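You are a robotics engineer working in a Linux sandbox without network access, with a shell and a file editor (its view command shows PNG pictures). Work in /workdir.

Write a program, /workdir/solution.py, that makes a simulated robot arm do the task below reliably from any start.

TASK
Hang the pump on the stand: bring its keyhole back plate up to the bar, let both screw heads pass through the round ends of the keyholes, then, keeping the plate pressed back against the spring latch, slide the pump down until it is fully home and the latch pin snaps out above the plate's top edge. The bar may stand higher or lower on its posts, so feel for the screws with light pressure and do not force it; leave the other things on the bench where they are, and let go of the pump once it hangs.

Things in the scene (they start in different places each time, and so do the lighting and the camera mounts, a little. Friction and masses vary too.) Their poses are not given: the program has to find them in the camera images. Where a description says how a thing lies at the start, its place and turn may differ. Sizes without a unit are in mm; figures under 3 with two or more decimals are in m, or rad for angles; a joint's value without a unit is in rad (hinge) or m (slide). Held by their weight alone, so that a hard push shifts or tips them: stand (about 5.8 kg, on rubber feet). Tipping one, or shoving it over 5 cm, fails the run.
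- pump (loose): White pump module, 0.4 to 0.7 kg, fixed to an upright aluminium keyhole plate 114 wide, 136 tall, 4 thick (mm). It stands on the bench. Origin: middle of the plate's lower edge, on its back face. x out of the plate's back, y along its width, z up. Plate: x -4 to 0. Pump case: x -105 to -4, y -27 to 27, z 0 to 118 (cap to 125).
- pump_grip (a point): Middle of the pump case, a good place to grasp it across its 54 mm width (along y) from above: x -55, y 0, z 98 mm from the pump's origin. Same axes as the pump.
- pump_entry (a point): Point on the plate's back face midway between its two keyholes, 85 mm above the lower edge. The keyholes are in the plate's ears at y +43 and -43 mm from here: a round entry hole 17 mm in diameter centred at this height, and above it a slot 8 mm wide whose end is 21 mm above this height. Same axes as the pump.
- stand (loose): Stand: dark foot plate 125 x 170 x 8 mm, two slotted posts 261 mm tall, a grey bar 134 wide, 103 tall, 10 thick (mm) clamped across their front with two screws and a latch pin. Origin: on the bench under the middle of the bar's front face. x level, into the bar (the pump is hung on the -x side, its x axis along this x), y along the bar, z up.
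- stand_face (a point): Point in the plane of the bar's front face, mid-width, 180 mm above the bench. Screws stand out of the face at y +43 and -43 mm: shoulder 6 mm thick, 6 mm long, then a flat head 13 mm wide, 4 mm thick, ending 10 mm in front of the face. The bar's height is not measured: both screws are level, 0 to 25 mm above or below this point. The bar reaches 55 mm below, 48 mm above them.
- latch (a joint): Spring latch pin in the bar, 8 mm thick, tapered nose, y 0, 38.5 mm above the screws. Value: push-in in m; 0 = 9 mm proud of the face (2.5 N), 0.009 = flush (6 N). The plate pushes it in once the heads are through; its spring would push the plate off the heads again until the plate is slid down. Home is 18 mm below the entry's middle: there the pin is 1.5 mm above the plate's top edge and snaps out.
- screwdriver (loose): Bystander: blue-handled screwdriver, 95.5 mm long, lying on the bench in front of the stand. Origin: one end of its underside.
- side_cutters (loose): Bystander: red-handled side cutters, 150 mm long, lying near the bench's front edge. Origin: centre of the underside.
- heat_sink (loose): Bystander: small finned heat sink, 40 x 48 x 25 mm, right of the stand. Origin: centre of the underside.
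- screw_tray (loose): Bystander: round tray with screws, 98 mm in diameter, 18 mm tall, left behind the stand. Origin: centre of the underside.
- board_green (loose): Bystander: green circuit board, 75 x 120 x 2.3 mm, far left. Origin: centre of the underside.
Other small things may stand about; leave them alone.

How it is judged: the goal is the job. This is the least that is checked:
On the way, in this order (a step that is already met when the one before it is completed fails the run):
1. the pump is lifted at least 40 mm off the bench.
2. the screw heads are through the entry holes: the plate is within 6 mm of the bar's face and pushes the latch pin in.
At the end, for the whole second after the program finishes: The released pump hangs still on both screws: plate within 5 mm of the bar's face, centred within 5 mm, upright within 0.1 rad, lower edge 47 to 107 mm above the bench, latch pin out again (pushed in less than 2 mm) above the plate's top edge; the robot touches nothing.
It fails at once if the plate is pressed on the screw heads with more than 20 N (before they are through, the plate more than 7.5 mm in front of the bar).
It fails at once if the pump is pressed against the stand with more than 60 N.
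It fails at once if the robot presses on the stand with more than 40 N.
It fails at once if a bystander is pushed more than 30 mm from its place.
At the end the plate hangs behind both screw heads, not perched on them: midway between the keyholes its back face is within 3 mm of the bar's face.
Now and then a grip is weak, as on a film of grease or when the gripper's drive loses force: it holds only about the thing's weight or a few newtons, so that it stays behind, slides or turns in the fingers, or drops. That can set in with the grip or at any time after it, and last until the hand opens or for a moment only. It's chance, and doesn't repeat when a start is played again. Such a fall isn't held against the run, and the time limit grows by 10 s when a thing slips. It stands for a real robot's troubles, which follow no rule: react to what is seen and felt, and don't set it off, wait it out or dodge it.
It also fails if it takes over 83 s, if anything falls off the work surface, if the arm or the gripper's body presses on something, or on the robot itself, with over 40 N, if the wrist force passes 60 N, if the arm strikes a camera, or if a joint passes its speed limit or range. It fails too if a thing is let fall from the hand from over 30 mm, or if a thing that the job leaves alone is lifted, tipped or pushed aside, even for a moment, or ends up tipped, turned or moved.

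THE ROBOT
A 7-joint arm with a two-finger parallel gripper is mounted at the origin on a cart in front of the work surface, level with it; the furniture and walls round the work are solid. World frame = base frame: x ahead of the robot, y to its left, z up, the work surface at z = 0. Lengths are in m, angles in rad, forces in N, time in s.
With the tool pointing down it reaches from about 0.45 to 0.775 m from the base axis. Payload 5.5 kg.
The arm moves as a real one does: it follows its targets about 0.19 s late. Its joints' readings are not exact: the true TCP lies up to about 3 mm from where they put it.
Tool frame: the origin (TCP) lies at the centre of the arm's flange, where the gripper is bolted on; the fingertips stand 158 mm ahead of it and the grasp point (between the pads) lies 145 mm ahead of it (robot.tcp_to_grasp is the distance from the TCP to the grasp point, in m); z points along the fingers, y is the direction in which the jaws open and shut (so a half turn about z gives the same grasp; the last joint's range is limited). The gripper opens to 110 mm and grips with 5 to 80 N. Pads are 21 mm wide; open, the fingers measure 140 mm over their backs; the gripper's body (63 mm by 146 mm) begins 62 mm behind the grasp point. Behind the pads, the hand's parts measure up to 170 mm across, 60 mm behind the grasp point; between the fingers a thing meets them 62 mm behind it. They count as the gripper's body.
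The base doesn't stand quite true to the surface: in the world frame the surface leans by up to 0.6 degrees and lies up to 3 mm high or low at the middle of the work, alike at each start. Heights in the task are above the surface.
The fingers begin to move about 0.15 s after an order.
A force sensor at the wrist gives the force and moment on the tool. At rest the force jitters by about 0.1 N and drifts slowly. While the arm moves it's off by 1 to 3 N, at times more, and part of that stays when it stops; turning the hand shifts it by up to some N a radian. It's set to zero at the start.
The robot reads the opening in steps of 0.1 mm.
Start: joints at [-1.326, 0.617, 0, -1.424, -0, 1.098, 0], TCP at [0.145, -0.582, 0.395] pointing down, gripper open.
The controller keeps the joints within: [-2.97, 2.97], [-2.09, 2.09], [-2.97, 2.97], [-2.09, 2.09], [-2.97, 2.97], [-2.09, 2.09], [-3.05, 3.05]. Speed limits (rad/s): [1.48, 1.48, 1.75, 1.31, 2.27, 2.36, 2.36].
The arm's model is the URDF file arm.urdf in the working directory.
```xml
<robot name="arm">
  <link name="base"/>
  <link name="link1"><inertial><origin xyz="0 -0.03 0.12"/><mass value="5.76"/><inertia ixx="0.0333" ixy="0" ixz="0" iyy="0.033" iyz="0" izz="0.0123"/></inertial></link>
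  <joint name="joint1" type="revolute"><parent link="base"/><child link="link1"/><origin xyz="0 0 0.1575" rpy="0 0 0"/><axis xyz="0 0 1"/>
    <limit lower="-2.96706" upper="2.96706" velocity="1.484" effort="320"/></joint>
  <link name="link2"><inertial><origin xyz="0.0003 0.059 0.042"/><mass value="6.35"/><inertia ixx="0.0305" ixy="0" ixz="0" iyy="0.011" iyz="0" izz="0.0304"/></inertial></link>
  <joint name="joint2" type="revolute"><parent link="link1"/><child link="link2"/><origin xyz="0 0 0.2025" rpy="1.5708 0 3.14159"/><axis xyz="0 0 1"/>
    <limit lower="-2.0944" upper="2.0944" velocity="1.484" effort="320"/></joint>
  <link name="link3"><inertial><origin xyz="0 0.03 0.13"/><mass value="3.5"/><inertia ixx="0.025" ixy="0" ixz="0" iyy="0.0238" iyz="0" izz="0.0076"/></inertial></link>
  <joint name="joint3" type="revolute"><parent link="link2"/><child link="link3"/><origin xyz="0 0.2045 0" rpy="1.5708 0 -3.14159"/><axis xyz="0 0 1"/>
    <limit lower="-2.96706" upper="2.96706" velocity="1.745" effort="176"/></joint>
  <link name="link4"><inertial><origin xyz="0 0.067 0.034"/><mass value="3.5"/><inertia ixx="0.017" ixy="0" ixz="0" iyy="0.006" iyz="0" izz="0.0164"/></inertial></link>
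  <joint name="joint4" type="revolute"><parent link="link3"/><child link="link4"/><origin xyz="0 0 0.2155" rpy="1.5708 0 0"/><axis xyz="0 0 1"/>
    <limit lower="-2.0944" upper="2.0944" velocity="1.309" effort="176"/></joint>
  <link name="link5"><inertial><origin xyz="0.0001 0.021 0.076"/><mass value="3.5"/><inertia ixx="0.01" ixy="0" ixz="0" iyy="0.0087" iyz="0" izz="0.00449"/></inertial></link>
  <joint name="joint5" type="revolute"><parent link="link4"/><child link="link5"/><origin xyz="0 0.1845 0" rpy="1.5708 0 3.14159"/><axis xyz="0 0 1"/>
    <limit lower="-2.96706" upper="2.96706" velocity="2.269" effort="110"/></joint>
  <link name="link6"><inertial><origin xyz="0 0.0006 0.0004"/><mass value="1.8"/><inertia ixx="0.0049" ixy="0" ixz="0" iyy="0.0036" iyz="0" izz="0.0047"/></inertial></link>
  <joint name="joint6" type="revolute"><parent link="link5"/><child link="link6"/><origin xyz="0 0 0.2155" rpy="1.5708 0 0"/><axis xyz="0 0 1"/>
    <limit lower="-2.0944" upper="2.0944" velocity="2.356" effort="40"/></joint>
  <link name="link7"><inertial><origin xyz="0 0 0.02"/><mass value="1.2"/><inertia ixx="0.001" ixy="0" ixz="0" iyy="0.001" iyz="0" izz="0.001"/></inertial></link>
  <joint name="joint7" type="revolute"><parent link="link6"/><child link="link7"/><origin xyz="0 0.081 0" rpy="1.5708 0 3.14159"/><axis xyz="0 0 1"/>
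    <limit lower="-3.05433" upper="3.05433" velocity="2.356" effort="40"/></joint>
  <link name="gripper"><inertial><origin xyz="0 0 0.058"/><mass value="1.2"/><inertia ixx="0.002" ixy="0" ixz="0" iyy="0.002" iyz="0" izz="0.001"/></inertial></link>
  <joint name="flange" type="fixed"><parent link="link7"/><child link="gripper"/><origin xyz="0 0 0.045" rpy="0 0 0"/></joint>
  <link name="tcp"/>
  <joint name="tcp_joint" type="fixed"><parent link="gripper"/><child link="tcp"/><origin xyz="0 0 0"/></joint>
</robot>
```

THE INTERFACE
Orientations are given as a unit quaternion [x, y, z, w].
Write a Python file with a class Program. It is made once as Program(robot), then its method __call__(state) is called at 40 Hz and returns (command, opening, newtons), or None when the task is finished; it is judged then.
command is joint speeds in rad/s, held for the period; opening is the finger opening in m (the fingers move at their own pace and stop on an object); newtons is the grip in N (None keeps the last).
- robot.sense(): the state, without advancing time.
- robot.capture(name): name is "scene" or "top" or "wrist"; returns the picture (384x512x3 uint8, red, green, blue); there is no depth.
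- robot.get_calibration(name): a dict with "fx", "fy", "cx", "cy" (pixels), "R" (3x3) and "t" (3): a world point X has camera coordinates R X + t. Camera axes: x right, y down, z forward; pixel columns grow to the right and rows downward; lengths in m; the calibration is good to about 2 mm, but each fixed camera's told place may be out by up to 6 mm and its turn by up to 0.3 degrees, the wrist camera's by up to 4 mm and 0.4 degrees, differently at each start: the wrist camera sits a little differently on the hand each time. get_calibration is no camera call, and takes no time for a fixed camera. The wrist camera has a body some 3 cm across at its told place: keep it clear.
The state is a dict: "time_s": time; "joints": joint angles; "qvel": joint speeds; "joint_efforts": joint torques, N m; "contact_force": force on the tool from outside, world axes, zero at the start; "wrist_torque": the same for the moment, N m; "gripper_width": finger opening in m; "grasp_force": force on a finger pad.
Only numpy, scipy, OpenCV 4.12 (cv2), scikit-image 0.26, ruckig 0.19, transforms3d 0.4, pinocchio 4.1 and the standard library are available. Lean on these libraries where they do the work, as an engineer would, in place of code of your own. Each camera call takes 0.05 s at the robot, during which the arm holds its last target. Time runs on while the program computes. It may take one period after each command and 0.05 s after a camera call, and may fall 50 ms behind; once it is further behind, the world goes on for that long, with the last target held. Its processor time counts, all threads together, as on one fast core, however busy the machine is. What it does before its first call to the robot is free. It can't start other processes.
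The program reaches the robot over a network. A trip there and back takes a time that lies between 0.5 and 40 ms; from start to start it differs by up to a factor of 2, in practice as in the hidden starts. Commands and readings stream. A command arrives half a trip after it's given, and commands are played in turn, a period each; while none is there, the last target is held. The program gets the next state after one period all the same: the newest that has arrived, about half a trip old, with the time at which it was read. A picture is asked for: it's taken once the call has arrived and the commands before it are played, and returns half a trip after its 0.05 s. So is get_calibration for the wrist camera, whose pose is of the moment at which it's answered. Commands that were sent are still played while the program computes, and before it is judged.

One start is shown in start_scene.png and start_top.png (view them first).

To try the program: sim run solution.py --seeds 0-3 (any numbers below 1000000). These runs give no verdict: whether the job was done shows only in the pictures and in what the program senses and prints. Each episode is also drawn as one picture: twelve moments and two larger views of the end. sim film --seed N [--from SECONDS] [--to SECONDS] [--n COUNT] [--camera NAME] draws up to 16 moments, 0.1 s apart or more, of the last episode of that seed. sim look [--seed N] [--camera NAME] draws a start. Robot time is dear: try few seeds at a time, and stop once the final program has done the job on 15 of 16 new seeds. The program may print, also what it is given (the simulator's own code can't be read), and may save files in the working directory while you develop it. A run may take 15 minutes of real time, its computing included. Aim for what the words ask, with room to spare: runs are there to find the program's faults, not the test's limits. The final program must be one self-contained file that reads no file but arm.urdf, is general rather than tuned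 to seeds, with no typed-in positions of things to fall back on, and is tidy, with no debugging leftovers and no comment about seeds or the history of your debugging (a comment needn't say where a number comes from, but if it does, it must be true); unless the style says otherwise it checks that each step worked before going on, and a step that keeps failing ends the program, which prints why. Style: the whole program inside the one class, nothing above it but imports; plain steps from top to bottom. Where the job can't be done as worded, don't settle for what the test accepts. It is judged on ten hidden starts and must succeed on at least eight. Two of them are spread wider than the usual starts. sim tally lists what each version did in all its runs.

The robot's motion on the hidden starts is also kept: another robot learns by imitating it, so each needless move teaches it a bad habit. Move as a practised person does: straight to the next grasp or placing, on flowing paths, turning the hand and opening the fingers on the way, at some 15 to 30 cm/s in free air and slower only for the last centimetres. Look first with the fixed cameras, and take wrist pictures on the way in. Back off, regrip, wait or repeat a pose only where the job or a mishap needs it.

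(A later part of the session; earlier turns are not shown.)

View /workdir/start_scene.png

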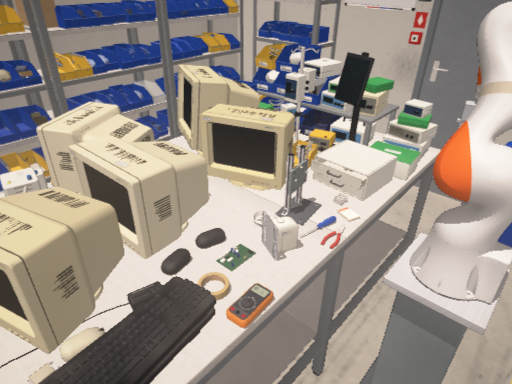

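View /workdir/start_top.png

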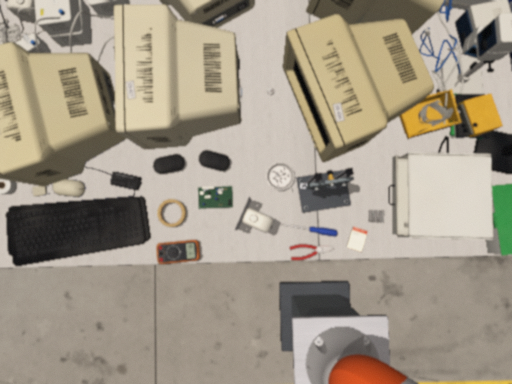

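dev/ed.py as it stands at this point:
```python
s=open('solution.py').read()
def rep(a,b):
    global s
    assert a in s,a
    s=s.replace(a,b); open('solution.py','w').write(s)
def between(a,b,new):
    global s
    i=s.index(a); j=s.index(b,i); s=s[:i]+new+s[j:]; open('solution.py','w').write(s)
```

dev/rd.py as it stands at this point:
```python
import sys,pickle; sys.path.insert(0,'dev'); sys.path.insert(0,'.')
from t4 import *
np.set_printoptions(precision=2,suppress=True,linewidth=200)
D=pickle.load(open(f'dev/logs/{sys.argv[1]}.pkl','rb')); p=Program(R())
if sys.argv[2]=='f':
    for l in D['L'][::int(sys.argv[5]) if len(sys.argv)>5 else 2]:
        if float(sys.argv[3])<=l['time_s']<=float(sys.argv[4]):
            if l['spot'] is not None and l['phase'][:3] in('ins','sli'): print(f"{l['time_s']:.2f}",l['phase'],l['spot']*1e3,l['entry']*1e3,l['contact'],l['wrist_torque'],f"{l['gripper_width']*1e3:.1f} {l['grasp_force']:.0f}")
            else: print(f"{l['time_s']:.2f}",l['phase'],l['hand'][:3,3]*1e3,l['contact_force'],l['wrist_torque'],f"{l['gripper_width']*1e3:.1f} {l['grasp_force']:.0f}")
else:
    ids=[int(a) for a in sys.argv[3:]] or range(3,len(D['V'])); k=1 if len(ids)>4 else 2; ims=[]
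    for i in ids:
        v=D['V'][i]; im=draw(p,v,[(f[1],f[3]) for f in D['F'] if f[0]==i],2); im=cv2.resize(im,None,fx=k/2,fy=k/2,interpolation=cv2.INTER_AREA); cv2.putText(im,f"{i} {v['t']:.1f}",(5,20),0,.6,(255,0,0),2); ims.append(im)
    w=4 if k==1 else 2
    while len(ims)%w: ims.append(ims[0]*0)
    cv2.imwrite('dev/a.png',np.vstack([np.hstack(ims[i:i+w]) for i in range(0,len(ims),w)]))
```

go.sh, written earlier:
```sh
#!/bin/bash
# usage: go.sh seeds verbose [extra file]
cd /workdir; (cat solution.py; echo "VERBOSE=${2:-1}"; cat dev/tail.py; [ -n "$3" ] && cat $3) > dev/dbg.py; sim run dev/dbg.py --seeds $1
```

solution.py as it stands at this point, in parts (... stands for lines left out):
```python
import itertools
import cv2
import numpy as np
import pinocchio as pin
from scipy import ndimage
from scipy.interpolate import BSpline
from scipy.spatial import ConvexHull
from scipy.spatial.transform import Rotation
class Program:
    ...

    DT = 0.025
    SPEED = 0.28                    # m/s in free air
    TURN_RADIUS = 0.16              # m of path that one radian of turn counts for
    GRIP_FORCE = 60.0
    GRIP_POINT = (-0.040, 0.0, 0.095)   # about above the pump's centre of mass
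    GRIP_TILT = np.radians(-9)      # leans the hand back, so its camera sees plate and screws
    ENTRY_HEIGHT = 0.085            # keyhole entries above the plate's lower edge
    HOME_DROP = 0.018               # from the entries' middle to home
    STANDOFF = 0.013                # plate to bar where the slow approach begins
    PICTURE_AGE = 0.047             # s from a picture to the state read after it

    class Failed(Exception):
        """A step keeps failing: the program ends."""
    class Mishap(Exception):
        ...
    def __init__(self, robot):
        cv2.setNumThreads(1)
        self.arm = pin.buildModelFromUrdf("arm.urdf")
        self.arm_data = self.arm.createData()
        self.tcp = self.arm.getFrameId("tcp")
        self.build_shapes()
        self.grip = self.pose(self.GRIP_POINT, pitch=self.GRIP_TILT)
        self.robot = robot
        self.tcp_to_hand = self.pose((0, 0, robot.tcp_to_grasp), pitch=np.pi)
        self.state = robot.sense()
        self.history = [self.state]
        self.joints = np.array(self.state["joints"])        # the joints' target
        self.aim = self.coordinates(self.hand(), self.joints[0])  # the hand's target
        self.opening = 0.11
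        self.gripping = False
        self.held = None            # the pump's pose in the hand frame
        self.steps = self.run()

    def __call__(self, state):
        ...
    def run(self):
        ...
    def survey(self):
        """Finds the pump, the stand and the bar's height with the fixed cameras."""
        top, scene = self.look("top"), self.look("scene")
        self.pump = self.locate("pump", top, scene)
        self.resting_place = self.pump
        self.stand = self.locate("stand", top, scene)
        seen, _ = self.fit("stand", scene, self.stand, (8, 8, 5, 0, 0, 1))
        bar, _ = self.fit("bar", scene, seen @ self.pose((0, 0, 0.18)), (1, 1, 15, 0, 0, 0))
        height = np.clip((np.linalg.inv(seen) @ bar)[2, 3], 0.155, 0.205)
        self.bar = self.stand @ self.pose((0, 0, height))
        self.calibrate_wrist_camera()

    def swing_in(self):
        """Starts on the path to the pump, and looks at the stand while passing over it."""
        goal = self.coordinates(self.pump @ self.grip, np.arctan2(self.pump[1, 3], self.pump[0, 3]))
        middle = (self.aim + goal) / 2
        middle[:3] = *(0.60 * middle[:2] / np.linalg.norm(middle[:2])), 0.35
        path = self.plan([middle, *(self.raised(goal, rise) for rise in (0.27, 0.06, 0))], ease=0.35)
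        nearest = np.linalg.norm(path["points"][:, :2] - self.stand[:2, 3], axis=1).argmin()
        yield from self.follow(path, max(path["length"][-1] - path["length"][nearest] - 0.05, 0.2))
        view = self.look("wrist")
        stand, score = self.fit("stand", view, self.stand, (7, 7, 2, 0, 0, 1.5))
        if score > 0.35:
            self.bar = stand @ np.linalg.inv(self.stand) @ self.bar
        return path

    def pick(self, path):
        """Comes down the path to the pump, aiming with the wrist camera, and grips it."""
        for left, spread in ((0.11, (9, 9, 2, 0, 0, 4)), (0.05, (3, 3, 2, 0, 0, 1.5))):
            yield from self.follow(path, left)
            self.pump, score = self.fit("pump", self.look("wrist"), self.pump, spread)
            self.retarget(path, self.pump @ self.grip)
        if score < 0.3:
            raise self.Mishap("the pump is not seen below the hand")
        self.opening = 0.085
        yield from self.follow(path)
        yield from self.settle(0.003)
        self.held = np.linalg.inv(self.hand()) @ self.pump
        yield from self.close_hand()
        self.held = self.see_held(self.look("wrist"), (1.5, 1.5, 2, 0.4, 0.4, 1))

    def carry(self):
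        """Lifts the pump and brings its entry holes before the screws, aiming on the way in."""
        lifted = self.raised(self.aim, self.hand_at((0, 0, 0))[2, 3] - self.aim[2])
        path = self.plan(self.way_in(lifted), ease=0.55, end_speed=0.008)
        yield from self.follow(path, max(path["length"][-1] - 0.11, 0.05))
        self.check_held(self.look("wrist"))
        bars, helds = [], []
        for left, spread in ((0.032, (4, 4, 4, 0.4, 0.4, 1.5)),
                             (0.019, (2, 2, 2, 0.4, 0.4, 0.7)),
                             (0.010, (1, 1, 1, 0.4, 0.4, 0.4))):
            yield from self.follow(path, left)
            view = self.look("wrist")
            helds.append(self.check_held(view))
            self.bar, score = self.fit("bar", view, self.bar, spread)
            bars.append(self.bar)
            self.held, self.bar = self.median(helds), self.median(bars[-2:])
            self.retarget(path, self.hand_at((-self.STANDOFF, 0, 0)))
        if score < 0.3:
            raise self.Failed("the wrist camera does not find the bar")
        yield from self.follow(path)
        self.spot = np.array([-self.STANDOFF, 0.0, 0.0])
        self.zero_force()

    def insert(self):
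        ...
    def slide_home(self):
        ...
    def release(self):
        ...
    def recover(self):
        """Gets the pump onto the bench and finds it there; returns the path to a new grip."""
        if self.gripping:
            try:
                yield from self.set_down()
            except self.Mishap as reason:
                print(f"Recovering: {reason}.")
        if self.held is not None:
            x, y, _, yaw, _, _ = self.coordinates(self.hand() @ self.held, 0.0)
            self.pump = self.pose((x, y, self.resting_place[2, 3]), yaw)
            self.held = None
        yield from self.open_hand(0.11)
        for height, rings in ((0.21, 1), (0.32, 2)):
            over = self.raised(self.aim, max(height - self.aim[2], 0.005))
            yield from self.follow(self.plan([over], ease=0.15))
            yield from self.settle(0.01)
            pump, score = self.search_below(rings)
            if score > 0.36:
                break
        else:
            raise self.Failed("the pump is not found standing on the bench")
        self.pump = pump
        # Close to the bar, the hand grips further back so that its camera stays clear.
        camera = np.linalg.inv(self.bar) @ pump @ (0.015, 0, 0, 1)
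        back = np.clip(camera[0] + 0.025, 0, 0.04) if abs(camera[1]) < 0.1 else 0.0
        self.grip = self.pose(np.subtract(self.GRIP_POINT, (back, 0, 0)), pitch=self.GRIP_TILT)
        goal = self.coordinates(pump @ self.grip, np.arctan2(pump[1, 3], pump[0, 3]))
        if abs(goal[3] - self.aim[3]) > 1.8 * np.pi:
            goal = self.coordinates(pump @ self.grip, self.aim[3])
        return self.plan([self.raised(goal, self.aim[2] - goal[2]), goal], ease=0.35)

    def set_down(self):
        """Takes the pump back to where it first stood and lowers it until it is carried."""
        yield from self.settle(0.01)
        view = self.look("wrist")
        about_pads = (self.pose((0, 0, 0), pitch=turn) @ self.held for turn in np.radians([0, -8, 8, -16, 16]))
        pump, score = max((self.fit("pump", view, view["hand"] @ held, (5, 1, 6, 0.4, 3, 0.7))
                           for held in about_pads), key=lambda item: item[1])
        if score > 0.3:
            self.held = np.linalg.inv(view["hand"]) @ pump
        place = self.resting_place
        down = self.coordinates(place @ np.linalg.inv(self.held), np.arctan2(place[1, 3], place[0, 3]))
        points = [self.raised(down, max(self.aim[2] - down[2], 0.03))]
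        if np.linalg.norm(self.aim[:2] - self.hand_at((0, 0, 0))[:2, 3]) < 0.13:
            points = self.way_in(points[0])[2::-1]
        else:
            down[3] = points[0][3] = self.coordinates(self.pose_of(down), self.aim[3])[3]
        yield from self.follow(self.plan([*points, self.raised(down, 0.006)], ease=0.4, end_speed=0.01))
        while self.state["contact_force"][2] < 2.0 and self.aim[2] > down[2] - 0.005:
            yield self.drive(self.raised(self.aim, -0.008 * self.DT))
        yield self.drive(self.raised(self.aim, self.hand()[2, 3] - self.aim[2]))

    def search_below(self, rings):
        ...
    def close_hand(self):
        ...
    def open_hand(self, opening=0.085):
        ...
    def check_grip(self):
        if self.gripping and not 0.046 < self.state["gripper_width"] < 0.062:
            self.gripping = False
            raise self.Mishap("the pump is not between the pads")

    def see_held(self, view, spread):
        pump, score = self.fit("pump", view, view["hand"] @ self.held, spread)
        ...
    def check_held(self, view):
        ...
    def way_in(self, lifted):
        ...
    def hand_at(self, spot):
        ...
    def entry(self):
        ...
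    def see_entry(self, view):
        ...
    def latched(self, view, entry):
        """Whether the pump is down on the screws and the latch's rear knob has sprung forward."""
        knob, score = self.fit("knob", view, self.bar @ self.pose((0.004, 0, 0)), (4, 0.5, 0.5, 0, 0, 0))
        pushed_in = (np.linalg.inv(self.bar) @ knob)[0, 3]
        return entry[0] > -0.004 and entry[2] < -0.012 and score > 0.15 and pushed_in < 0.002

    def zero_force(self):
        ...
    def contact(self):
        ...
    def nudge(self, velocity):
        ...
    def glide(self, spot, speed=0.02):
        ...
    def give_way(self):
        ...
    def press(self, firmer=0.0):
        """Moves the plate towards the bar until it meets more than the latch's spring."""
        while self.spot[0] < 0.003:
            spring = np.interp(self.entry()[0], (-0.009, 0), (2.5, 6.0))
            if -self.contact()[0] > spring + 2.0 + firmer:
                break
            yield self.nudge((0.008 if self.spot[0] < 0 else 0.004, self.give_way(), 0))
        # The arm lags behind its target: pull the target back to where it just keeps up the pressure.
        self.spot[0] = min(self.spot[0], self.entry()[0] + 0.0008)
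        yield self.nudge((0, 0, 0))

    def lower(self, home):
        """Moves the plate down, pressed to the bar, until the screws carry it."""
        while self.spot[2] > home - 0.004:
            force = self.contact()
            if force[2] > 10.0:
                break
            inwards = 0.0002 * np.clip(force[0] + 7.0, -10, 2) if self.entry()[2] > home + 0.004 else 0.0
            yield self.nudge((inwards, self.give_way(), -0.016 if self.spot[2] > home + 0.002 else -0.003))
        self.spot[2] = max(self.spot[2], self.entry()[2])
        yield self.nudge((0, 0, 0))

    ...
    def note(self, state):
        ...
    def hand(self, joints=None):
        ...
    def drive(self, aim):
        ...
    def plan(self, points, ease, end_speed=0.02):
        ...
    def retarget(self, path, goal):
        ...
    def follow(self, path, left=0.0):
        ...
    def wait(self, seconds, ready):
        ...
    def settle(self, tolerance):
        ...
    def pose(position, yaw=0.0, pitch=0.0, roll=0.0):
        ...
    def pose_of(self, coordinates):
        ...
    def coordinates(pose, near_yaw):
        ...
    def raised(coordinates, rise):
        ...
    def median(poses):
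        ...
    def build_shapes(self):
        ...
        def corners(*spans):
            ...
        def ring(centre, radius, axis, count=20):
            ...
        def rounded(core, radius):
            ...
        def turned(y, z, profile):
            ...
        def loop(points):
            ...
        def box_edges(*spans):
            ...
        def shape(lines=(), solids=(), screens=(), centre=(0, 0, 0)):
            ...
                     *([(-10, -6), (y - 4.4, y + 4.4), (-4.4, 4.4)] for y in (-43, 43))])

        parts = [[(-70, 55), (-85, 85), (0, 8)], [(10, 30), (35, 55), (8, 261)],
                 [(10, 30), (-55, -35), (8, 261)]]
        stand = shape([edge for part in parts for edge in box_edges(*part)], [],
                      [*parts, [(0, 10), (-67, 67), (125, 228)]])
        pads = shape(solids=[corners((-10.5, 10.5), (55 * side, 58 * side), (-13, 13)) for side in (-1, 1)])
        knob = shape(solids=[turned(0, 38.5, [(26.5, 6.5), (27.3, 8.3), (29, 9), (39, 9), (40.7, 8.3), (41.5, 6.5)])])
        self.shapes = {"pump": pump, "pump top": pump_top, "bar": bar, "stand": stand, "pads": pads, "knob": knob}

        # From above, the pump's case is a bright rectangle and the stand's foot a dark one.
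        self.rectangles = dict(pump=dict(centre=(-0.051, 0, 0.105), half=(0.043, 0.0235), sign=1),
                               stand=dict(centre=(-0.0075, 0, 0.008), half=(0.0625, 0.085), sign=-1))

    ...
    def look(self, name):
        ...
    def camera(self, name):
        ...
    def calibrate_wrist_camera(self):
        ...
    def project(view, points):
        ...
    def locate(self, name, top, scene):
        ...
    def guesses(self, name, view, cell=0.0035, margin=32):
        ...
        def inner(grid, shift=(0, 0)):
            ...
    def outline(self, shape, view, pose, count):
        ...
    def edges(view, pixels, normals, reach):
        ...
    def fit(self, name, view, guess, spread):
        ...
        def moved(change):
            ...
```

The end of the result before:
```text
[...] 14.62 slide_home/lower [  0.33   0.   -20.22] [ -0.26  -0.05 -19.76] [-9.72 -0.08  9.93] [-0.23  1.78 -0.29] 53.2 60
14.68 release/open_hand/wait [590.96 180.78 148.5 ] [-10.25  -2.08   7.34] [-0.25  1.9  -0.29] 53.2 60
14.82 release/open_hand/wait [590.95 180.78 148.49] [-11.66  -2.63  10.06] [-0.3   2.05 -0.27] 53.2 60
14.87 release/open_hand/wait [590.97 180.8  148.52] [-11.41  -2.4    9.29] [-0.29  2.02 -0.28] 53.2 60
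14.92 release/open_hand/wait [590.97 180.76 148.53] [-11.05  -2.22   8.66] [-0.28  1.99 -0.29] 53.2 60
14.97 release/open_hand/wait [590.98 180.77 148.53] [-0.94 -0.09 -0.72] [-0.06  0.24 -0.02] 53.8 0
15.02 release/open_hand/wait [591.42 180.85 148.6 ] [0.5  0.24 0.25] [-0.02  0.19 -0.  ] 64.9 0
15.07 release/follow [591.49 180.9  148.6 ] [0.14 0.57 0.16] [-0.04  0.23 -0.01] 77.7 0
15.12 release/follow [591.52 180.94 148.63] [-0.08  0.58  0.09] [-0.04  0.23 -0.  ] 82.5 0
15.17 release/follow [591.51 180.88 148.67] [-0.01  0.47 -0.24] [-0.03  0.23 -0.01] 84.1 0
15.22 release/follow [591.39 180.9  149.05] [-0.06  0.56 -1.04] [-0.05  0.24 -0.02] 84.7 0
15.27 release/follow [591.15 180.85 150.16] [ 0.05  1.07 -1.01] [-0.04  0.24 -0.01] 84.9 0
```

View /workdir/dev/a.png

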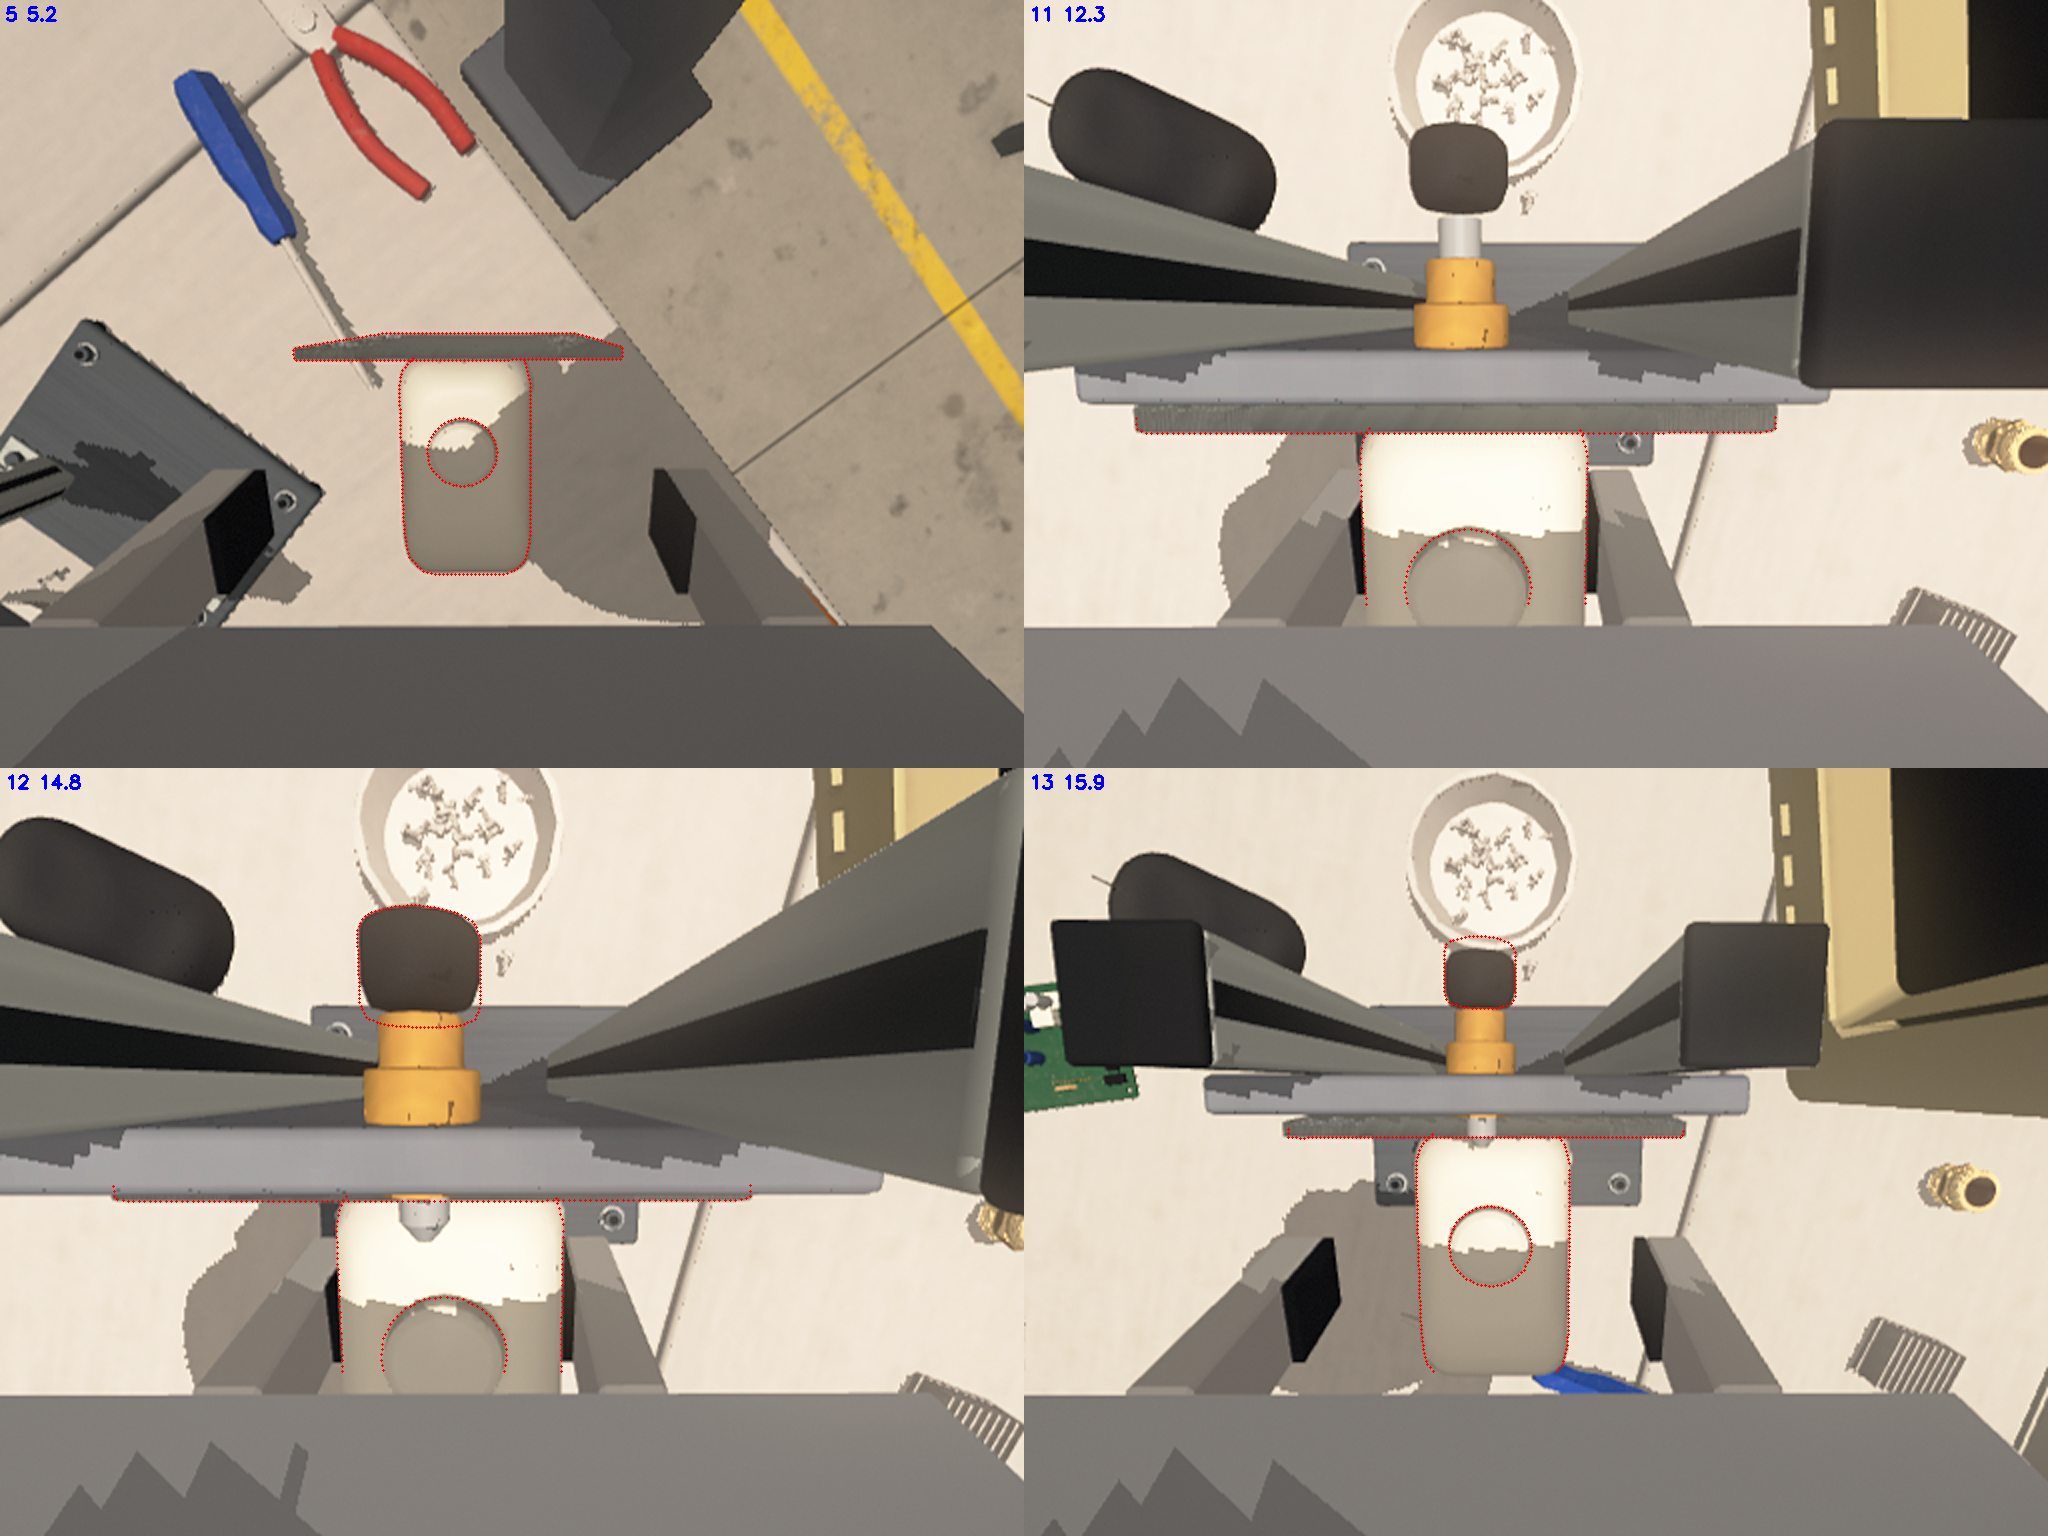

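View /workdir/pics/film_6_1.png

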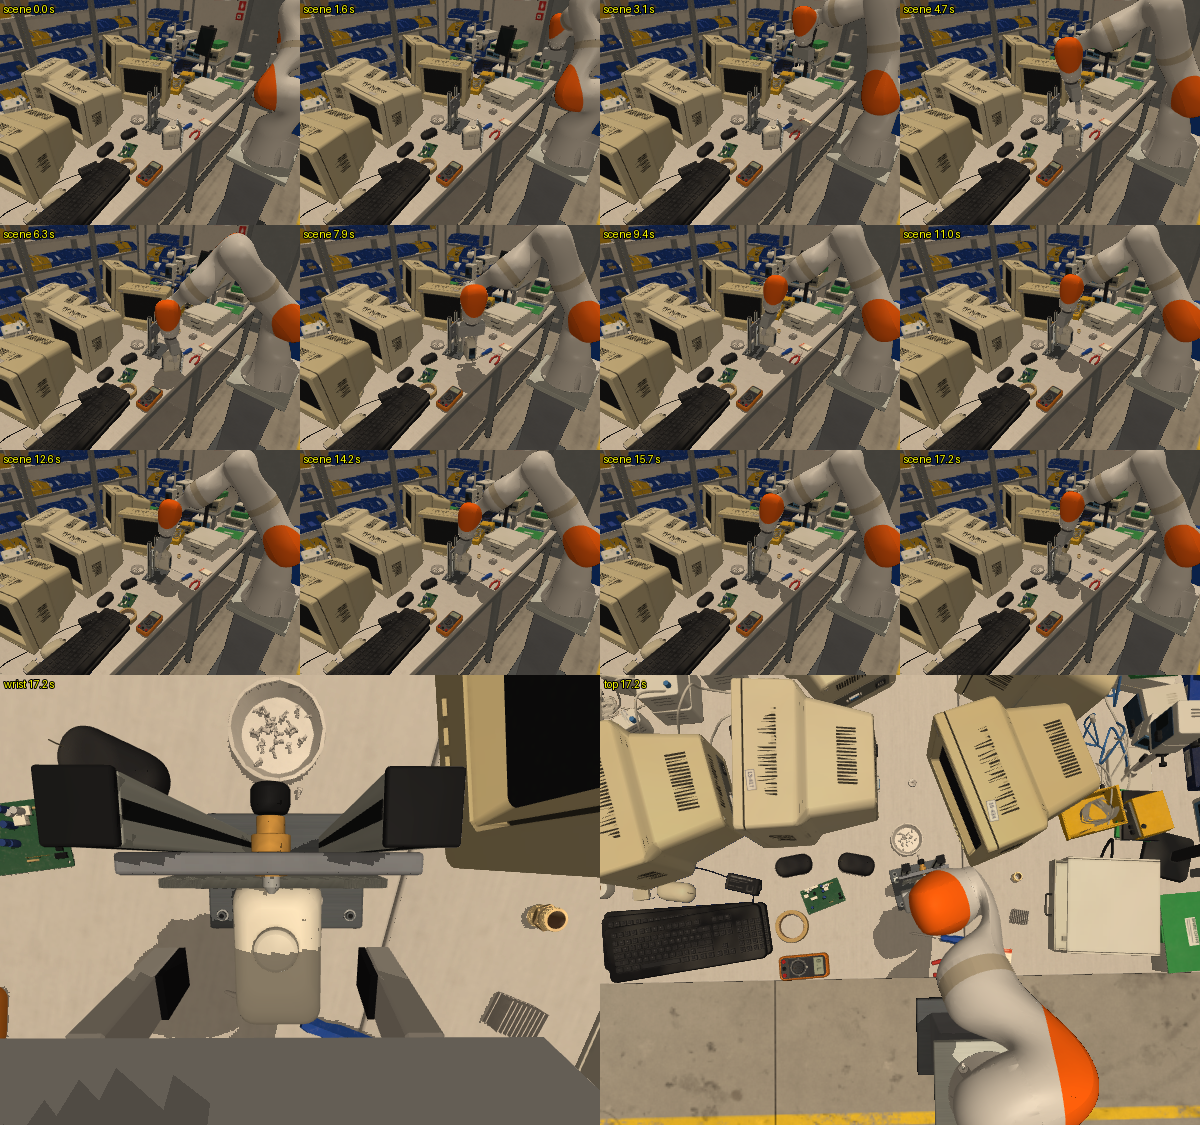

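```bash
cd /workdir; python - <<'E'
import sys; sys.path.insert(0,'dev')
from ed import *
rep("[(26.5, 6.5), (27.3, 8.3), (29, 9), (39, 9), (40.7, 8.3), (41.5, 6.5)]","[(27.1, 6.5), (27.9, 8.3), (29.6, 9), (37.5, 9), (39.2, 8.3), (40, 6.5)]")
rep("entry[0] > -0.004 and","entry[0] > -0.006 and")
rep("((0.11, (9, 9, 2, 0, 0, 4)), (0.05, (3, 3, 2, 0, 0, 1.5)))","((0.11, (9, 9, 0, 0, 0, 4)), (0.05, (3, 3, 0, 0, 0, 1.5)))")
rep("(1.5, 1.5, 2, 0.4, 0.4, 1))","(1.5, 1.5, 2.5, 0.4, 0.4, 1))")
rep("path = self.plan(self.way_in(lifted), ease","path = self.plan([self.raised(self.aim, 0.045), *self.way_in(lifted)], ease")
rep("0.008 if self.spot[0] < 0 else 0.004","0.008 if self.spot[0] < -0.0003 else 0.003")
rep("self.entry()[0] + 0.0008)","self.entry()[0] + 0.0006)")
rep("force[2] > 10.0","force[2] > 7.0")
E
cat >> dev/tail.py <<'E'
    def release(s):
        z=[l['entry'][2] for l in s.L if 'lower' in l['phase'] and l['contact'][2]<2.5]; x=[l['entry'][0] for l in s.L if 'press' in l['phase'] and l['contact'][0]<-1.3]
        print(f'home contact z {z[-1]*1e3:.1f} pin contact x {x[0]*1e3:.1f} y drift {s.spot[1]*1e3:.1f}')
        yield from super().release()
E
dev/go.sh 3-8 0
```

```text
seed 3: ran (18.52 s, 0.2 s of it while the program computed)
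  peaks (forces smoothed over 0.04 s; joint_speed as a share of its limit): {'wrist_N': 11.91, 'joint_speed': 0.76}
  printed:
    home contact z -19.0 pin contact x -9.1 y drift 0.0
    Done: the pump hangs on both screws and is latched.
    log dc28  swing_in@0.0 pick@4.4 carry@7.1 insert@11.7 slide_home@13.8 release@16.0 @17.1 peak contact [ 9.2  1.3 13. ]
seed 4: ran (20.2 s, 0.14 s of it while the program computed)
  peaks (forces smoothed over 0.04 s; joint_speed as a share of its limit): {'wrist_N': 11.16, 'joint_speed': 0.38}
  printed:
    Recovering: the pump is not between the pads.
    home contact z -19.1 pin contact x -9.1 y drift -0.0
    Done: the pump hangs on both screws and is latched.
    log d5e3  swing_in@0.0 pick@3.8 carry@6.5 recover@7.1 pick@7.9 carry@9.8 insert@13.2 slide_home@15.3 release@17.6 @18.8 peak contact [ 9.3  1.4 10.9]
seed 5: ran (18.16 s, 0.41 s of it while the program computed)
  peaks (forces smoothed over 0.04 s; joint_speed as a share of its limit): {'wrist_N': 10.9, 'joint_speed': 0.63}
  printed:
    home contact z -19.2 pin contact x -9.3 y drift 0.0
    Done: the pump hangs on both screws and is latched.
    log 2ed3  swing_in@0.0 pick@3.8 carry@7.0 insert@11.2 slide_home@13.3 release@15.6 @16.8 peak contact [ 9.6  1.1 11.4]
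seed 6: ran (16.6 s, 0.14 s of it while the program computed)
  peaks (forces smoothed over 0.04 s; joint_speed as a share of its limit): {'wrist_N': 12.51, 'joint_speed': 0.61}
  printed:
    home contact z -19.1 pin contact x -9.0 y drift 0.0
    Done: the pump hangs on both screws and is latched.
    log f66a  swing_in@0.0 pick@4.0 carry@6.4 insert@9.6 slide_home@11.8 release@14.1 @15.2 peak contact [10.2  1.1 13.3]
seed 7: ran (17.54 s, 0.28 s of it while the program computed)
  peaks (forces smoothed over 0.04 s; joint_speed as a share of its limit): {'wrist_N': 11.0, 'joint_speed': 0.7}
  printed:
    home contact z -19.2 pin contact x -9.0 y drift 0.0
    Done: the pump hangs on both screws and is latched.
    log acc2  swing_in@0.0 pick@4.0 carry@6.5 insert@10.6 slide_home@12.8 release@15.1 @16.1 peak contact [ 9.5  1.1 11.4]
seed 8: ran (17.31 s, 0.38 s of it while the program computed)
  peaks (forces smoothed over 0.04 s; joint_speed as a share of its limit): {'wrist_N': 12.81, 'joint_speed': 0.46}
  printed:
    home contact z -19.4 pin contact x -9.0 y drift 0.0
    Done: the pump hangs on both screws and is latched.
    log 7ca6  swing_in@0.0 pick@3.7 carry@6.7 insert@10.3 slide_home@12.5 release@14.8 @15.9 peak contact [10.2  1.5 13.5]
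seed 3 drawn, picture: /workdir/pics/film_12_3.png
seed 4 drawn, picture: /workdir/pics/film_12_4.png
seed 5 drawn, picture: /workdir/pics/film_12_5.png
seed 6 drawn, picture: /workdir/pics/film_12_6.png
seed 7 drawn, picture: /workdir/pics/film_12_7.png
seed 8 drawn, picture: /workdir/pics/film_12_8.png
6 run
```

```bash
cd /workdir; python dev/rd.py d5e3 f 6.2 7.4 1; cat > dev/x_window.py <<'E'
    def insert(s):
        for o in [(0,1.2),(0,1.8),(0,2.4),(0,-1.2),(0,-1.8),(0,-2.4),(0,-3),(1.6,-.5),(2.3,-.5),(-1.6,-.5),(-2.3,-.5),(0,6)]:
            yield from s.glide((-.013,o[0]/1e3,o[1]/1e3)); n=len(s.L)
            g=s.press()
            for v in g:
                yield v
                if s.entry()[0]>-.0075: break
            e=s.entry(); c=s.contact()
            if e[0]<-.0075:
                seen=s.see_entry(s.look('wrist')); print('   seen-entry',((seen-s.entry())*1e3).round(1))
            yield from s.glide((-.013,*s.spot[1:]))
            print(o,(e*1e3).round(2),c.round(1),'peak',abs(np.array([l['contact'] for l in s.L[n:]])).max(0).round(1))
        s.bar=s.bar@s.pose((0,0,-.004)); s.spot=s.spot+(0,0,.004); print('with 4 mm error')
        yield from super().insert()
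E
dev/go.sh 9 0 dev/x_window.py
```

```text
6.20 pick/close_hand/wait [468.36 337.45  97.63] [ 0.44  0.35 -0.11] [ 0.05  0.22 -0.01] 85.0 0
6.22 pick/close_hand/wait [468.35 337.45  97.08] [ 0.71  0.2  -0.14] [ 0.04  0.22 -0.01] 85.0 0
6.25 pick/close_hand/wait [468.38 337.48  96.68] [ 0.12 -0.13 -0.23] [ 0.04  0.22 -0.01] 85.0 0
6.28 pick/close_hand/wait [468.37 337.44  96.31] [ 0.08 -0.17 -0.1 ] [ 0.03  0.22 -0.  ] 85.0 0
6.30 pick/close_hand/wait [468.34 337.46  96.01] [ 0.18 -0.16  0.01] [ 0.04  0.22 -0.  ] 85.0 0
6.33 pick/close_hand/wait [468.37 337.46  95.81] [ 0.12 -0.08 -0.14] [ 0.04  0.21 -0.01] 85.0 0
6.35 pick/close_hand/wait [468.37 337.48  95.62] [-0.05 -0.32  0.02] [ 0.04  0.21 -0.  ] 85.0 0
6.38 pick/close_hand/wait [468.37 337.46  95.47] [ 0.22 -0.17 -0.01] [ 0.04  0.21 -0.  ] 85.0 0
6.40 pick/close_hand/wait [468.41 337.45  95.38] [ 0.41 -0.32  0.21] [ 0.04  0.21 -0.  ] 84.5 0
6.42 pick/close_hand/wait [468.39 337.5   95.3 ] [ 0.19 -0.19 -0.13] [ 0.04  0.22 -0.  ] 80.2 0
6.45 pick/close_hand/wait [468.38 337.51  95.23] [ 0.33 -0.22  0.06] [ 0.03  0.21 -0.  ] 73.5 0
6.47 pick/close_hand/wait [468.41 337.45  95.18] [ 0.11 -0.35  0.02] [ 0.04  0.21 -0.  ] 65.1 0
6.50 pick/close_hand/wait [468.4  337.49  95.13] [ 0.25 -0.04  0.08] [ 0.04  0.21 -0.01] 55.9 0
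6.53 carry/follow [468.43 337.47  95.1 ] [-1.34 -0.99  2.26] [-0.26  0.47 -0.03] 53.1 60
6.64 carry/follow [468.39 337.51  95.09] [-0.44  0.07  3.59] [-0.29  0.3  -0.02] 53.1 60
6.67 carry/follow [468.42 337.5   95.1 ] [-0.46 -0.03  3.73] [-0.3   0.31 -0.03] 53.1 60
6.69 carry/follow [468.42 337.5   95.11] [-0.47  0.    3.84] [-0.31  0.31 -0.03] 53.1 60
6.72 carry/follow [468.43 337.5   95.08] [0.88 0.4  0.13] [0.02 0.1  0.04] 53.2 45
6.74 carry/follow [468.41 337.51  95.1 ] [ 0.89  0.18 -1.01] [-0.05  0.15  0.02] 53.3 25
6.77 carry/follow [468.4  337.45  95.2 ] [ 0.77 -0.03 -1.9 ] [-0.04  0.19  0.03] 53.4 21
6.79 carry/follow [468.36 337.41  95.42] [ 0.41  0.28 -2.23] [0.   0.21 0.02] 53.4 20
6.82 carry/follow [468.37 337.43  95.89] [ 0.62  0.58 -2.55] [0.04 0.2  0.03] 53.4 19
6.84 carry/follow [468.35 337.42  96.57] [ 0.9   0.72 -2.47] [0.07 0.21 0.03] 53.4 19
6.87 carry/follow [468.34 337.4   97.54] [ 0.61  0.69 -2.63] [0.11 0.2  0.02] 53.4 19
6.89 carry/follow [468.3  337.46  98.83] [ 0.85  1.14 -2.3 ] [0.12 0.2  0.01] 53.3 19
6.92 carry/follow [468.31 337.44 100.44] [ 0.91  1.05 -2.29] [0.13 0.2  0.02] 53.3 19
6.94 carry/follow [468.32 337.4  102.42] [ 1.22  1.23 -1.87] [0.14 0.2  0.02] 53.2 19
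6.97 carry/follow [468.32 337.45 104.81] [ 1.7   0.21 -2.53] [0.12 0.2  0.02] 53.2 19
6.99 carry/follow [468.35 337.41 107.51] [ 1.91 -0.31 -2.53] [ 0.    0.23 -0.04] 53.0 19
7.02 carry/follow [468.34 337.43 110.66] [ 1.46 -0.62 -1.31] [ 0.01  0.2  -0.05] 52.6 19
7.04 carry/follow [468.39 337.42 114.25] [ 0.61 -0.52 -1.22] [ 0.08  0.18 -0.04] 51.9 19
7.07 carry/follow [468.45 337.45 118.25] [-0.42 -1.47  2.37] [-0.08  0.16 -0.04] 50.8 19
7.09 carry/follow [468.53 337.56 122.72] [0.29 0.46 6.71] [ 0.13 -0.02  0.  ] 48.1 19
7.12 recover/open_hand/wait [468.65 337.55 127.63] [ 0.08 -2.88  8.35] [-0.36  0.18 -0.03] 42.2 9
7.14 recover/open_hand/wait [468.72 337.57 132.82] [ 0.58 -0.69 -2.54] [ 0.03  0.25 -0.  ] 37.2 0
7.17 recover/open_hand/wait [468.73 337.63 138.31] [ 0.11 -0.5  -1.67] [ 0.05  0.24 -0.  ] 34.2 0
7.19 recover/open_hand/wait [468.75 337.64 144.05] [ 0.4  -0.94 -1.44] [0.05 0.23 0.  ] 32.5 0
7.22 recover/open_hand/wait [468.81 337.65 150.  ] [ 0.09 -0.97  0.47] [ 0.04  0.21 -0.01] 31.5 0
7.24 recover/open_hand/wait [468.92 337.71 155.7 ] [-0.09 -0.23  2.09] [ 0.04  0.19 -0.  ] 30.8 0
7.27 recover/open_hand/wait [469.05 337.79 160.8 ] [0.47 0.72 3.54] [ 0.04  0.18 -0.  ] 30.5 0
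7.29 recover/open_hand/wait [469.09 337.82 165.12] [ 1.32 -0.14  3.51] [0.04 0.17 0.  ] 30.3 0
7.32 recover/open_hand/wait [469.09 337.79 168.69] [ 1.61 -0.31  3.75] [0.05 0.18 0.01] 30.7 0
7.34 recover/open_hand/wait [469.04 337.75 171.58] [0.99 0.07 2.47] [0.05 0.19 0.  ] 35.0 0
7.37 recover/open_hand/wait [469.01 337.69 173.88] [ 0.51 -0.34  1.63] [ 0.04  0.2  -0.  ] 41.8 0
7.39 recover/open_hand/wait [468.96 337.67 175.74] [ 0.32 -0.45  1.47] [ 0.05  0.2  -0.01] 50.1 0
seed 9: ran (32.92 s, 0.18 s of it while the program computed)
  peaks (forces smoothed over 0.04 s; joint_speed as a share of its limit): {'wrist_N': 21.41, 'joint_speed': 0.46}
  printed:
    (0, 1.2) [-7.4  -0.08  0.76] [-4.   0.5 -1. ] peak [4.2 0.7 1.7]
       seen-entry [-0.2 -0.  -0.4]
    (0, 1.8) [-9.79 -0.1   1.38] [-3.4  0.7 -1.2] peak [4.7 1.3 4.8]
       seen-entry [-0.1  0.1 -0.4]
    (0, 2.4) [-10.01  -0.07   2.01] [-6.6 -0.3  1.2] peak [8.9 0.6 1.5]
    (0, -1.2) [-7.48 -0.07 -1.55] [-3.4 -0.1  0.3] peak [3.8 1.  0.6]
    (0, -1.8) [-7.49 -0.1  -2.14] [-3.5  0.2  0.1] peak [3.7 0.9 0.6]
    (0, -2.4) [-7.3  -0.09 -2.77] [-3.5 -0.   0.4] peak [3.7 0.6 0.5]
    (0, -3) [-7.48 -0.05 -3.34] [-3.3 -0.   0.2] peak [4.1 0.6 0.6]
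    (1.6, -0.5) [-7.31  1.52 -0.87] [-3.   0.3 -0.1] peak [3.6 0.6 0.5]
    (2.3, -0.5) [-7.5   2.25 -0.88] [-3.4  0.2  0. ] peak [3.7 0.7 0.7]
    (-1.6, -0.5) [-7.3  -1.58 -0.86] [-3.6  1.7  0.3] peak [4.2 2.1 0.7]
       seen-entry [-0.2  0.  -0.4]
    (-2.3, -0.5) [-10.02  -2.4   -0.92] [-5.9  0.4  0.6] peak [7.7 0.8 1. ]
       seen-entry [-0.1  0.  -0.4]
    (0, 6) [-10.22  -0.13   5.57] [-6.5 -0.1  1. ] peak [9.9 0.3 1.7]
    with 4 mm error
    home contact z -15.2 pin contact x -10.3 y drift 0.2
    Done: the pump hangs on both screws and is latched.
    log 6b13  swing_in@0.0 pick@3.9 carry@6.7 insert@10.0 slide_home@29.0 release@30.3 @31.4 peak contact [14.5  2.4 23.2]
seed 9 drawn, picture: /workdir/pics/film_13_9.png
1 run
```

```bash
cd /workdir; python - <<'E'
import sys; sys.path.insert(0,'dev')
from ed import *
rep("ENTRY_HEIGHT = 0.085            # keyhole entries above the plate's lower edge","ENTRY_HEIGHT = 0.086            # keyhole entries: 85 mm up the plate, which the camera sees 1 mm low")
rep('''            raise self.Mishap("the pump is not between the pads")
''','''            raise self.Mishap("the pump is not between the pads")
        if self.carrying and max(state["grasp_force"] for state in self.history[-3:]) < 0.6 * self.GRIP_FORCE:
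            raise self.Mishap("the grip has gone weak")
''')
rep("        self.gripping = False\n        self.held = None ","        self.gripping = False\n        self.carrying = False       # in free air, where a weak grip is cause to set the pump down\n        self.held = None ")
rep("        lifted = self.raised(self.aim, self.hand_at","        self.carrying = True\n        lifted = self.raised(self.aim, self.hand_at")
rep("        self.spot = np.array([-self.STANDOFF, 0.0, 0.0])\n","        self.carrying = False\n        self.spot = np.array([-self.STANDOFF, 0.0, 0.0])\n")
rep("        if self.gripping:\n            try:","        self.carrying = False\n        if self.gripping:\n            try:")
between("        place = self.resting_place\n","        yield from self.follow(self.plan([*points","""        if (self.hand() @ self.held)[2, 3] < 0.006:
            return
        place = self.resting_place
        down = self.coordinates(place @ np.linalg.inv(self.held), self.grip_yaw)
        points = [self.raised(down, max(self.aim[2] - down[2], 0.01))]
        if np.linalg.norm(self.aim[:2] - self.hand_at((0, 0, 0))[:2, 3]) < 0.13:
            points = self.way_in(points[0])[2::-1]
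        points.append(self.raised(down, min(0.04, points[-1][2] - down[2])))
""")
rep("        middle = (self.aim + goal) / 2\n","        self.resting_place, self.resting_yaw = self.pump, goal[3]\n        middle = (self.aim + goal) / 2\n")
rep("self.grip_yaw","self.resting_yaw")
rep("        self.resting_place = self.pump\n","")
E
cat > dev/x_t.py <<'E'
    def tamper(s,r):
        t=s.state['time_s']
        if not hasattr(s,'t0') and s.gripping and WHEN(s): s.t0=t; print('tamper at',t)
        if hasattr(s,'t0') and not hasattr(s,'t1'):
            if s.opening>.05: s.t1=t
            elif MODE=='drop': return (r[0],.064 if t<s.t0+.2 else .03,60)
            elif MODE=='weak': return (r[0],r[1],5)
            elif MODE=='loose': return (r[0],OPEN,5)
        return r
    def note(s,st):
        if HIDE and hasattr(s,'t0') and not hasattr(s,'t1'): st=dict(st,grasp_force=60)
        super().note(st)
E
t(){ (cat dev/x_t.py; echo "MODE='$2'; HIDE=$3; OPEN=${5:-0}; WHEN=lambda s: $4") > dev/x.py; dev/go.sh $1 ${V:-0} dev/x.py; }; declare -f t > dev/t.sh
t 10 drop 1 "abs(s.entry()[1])<.16"; t 11 weak 0 "abs(s.entry()[1])<.03"; t 12 drop 1 "abs(s.entry()[1])<.02 and s.entry()[0]>-.022"
```

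```text
seed 10: ran (36.44 s, 0.53 s of it while the program computed)
  peaks (forces smoothed over 0.04 s; joint_speed as a share of its limit): {'wrist_N': 24.49, 'joint_speed': 0.39}
  printed:
    tamper at 8.1333
    Recovering: the pump is not between the pads.
    Recovering: the pump gives way in the fingers.
    home contact z -18.2 pin contact x -15.5 y drift 0.0
    Done: the pump hangs on both screws and is latched.
    log 4013  swing_in@0.0 pick@3.5 carry@6.6 recover@8.4 pick@9.2 carry@11.4 insert@14.1 recover@19.1 pick@24.3 carry@26.2 insert@29.7 slide_home@31.9 release@33.9 @35.0 peak contact [14.6  8.5 19.6]
seed 10 drawn, picture: /workdir/pics/film_14_10.png
1 run
seed 11: ran (27.42 s, 0.21 s of it while the program computed)
  peaks (forces smoothed over 0.04 s; joint_speed as a share of its limit): {'wrist_N': 16.16, 'joint_speed': 0.67}
  printed:
    tamper at 9.375
    Recovering: the grip has gone weak.
    home contact z -18.2 pin contact x -9.4 y drift 0.0
    Done: the pump hangs on both screws and is latched.
    log 995f  swing_in@0.0 pick@3.8 carry@6.6 recover@9.5 pick@15.0 carry@16.9 insert@20.9 slide_home@23.0 release@24.9 @26.0 peak contact [10.1  1.9 12.3]
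seed 11 drawn, picture: /workdir/pics/film_15_11.png
1 run
seed 12: ran (15.77 s, 1.51 s of it while the program computed)
  peaks (forces smoothed over 0.04 s; joint_speed as a share of its limit): {'wrist_N': 7.15, 'joint_speed': 0.77}
  printed:
    tamper at 11.1083
    Recovering: the pump is not between the pads.
    Stopped: the pump is not found standing on the bench.
    log 8715  swing_in@0.0 pick@4.6 carry@7.1 recover@11.4 @13.3 peak contact [0 0 0]
seed 12 drawn, picture: /workdir/pics/film_16_12.png
1 run
```

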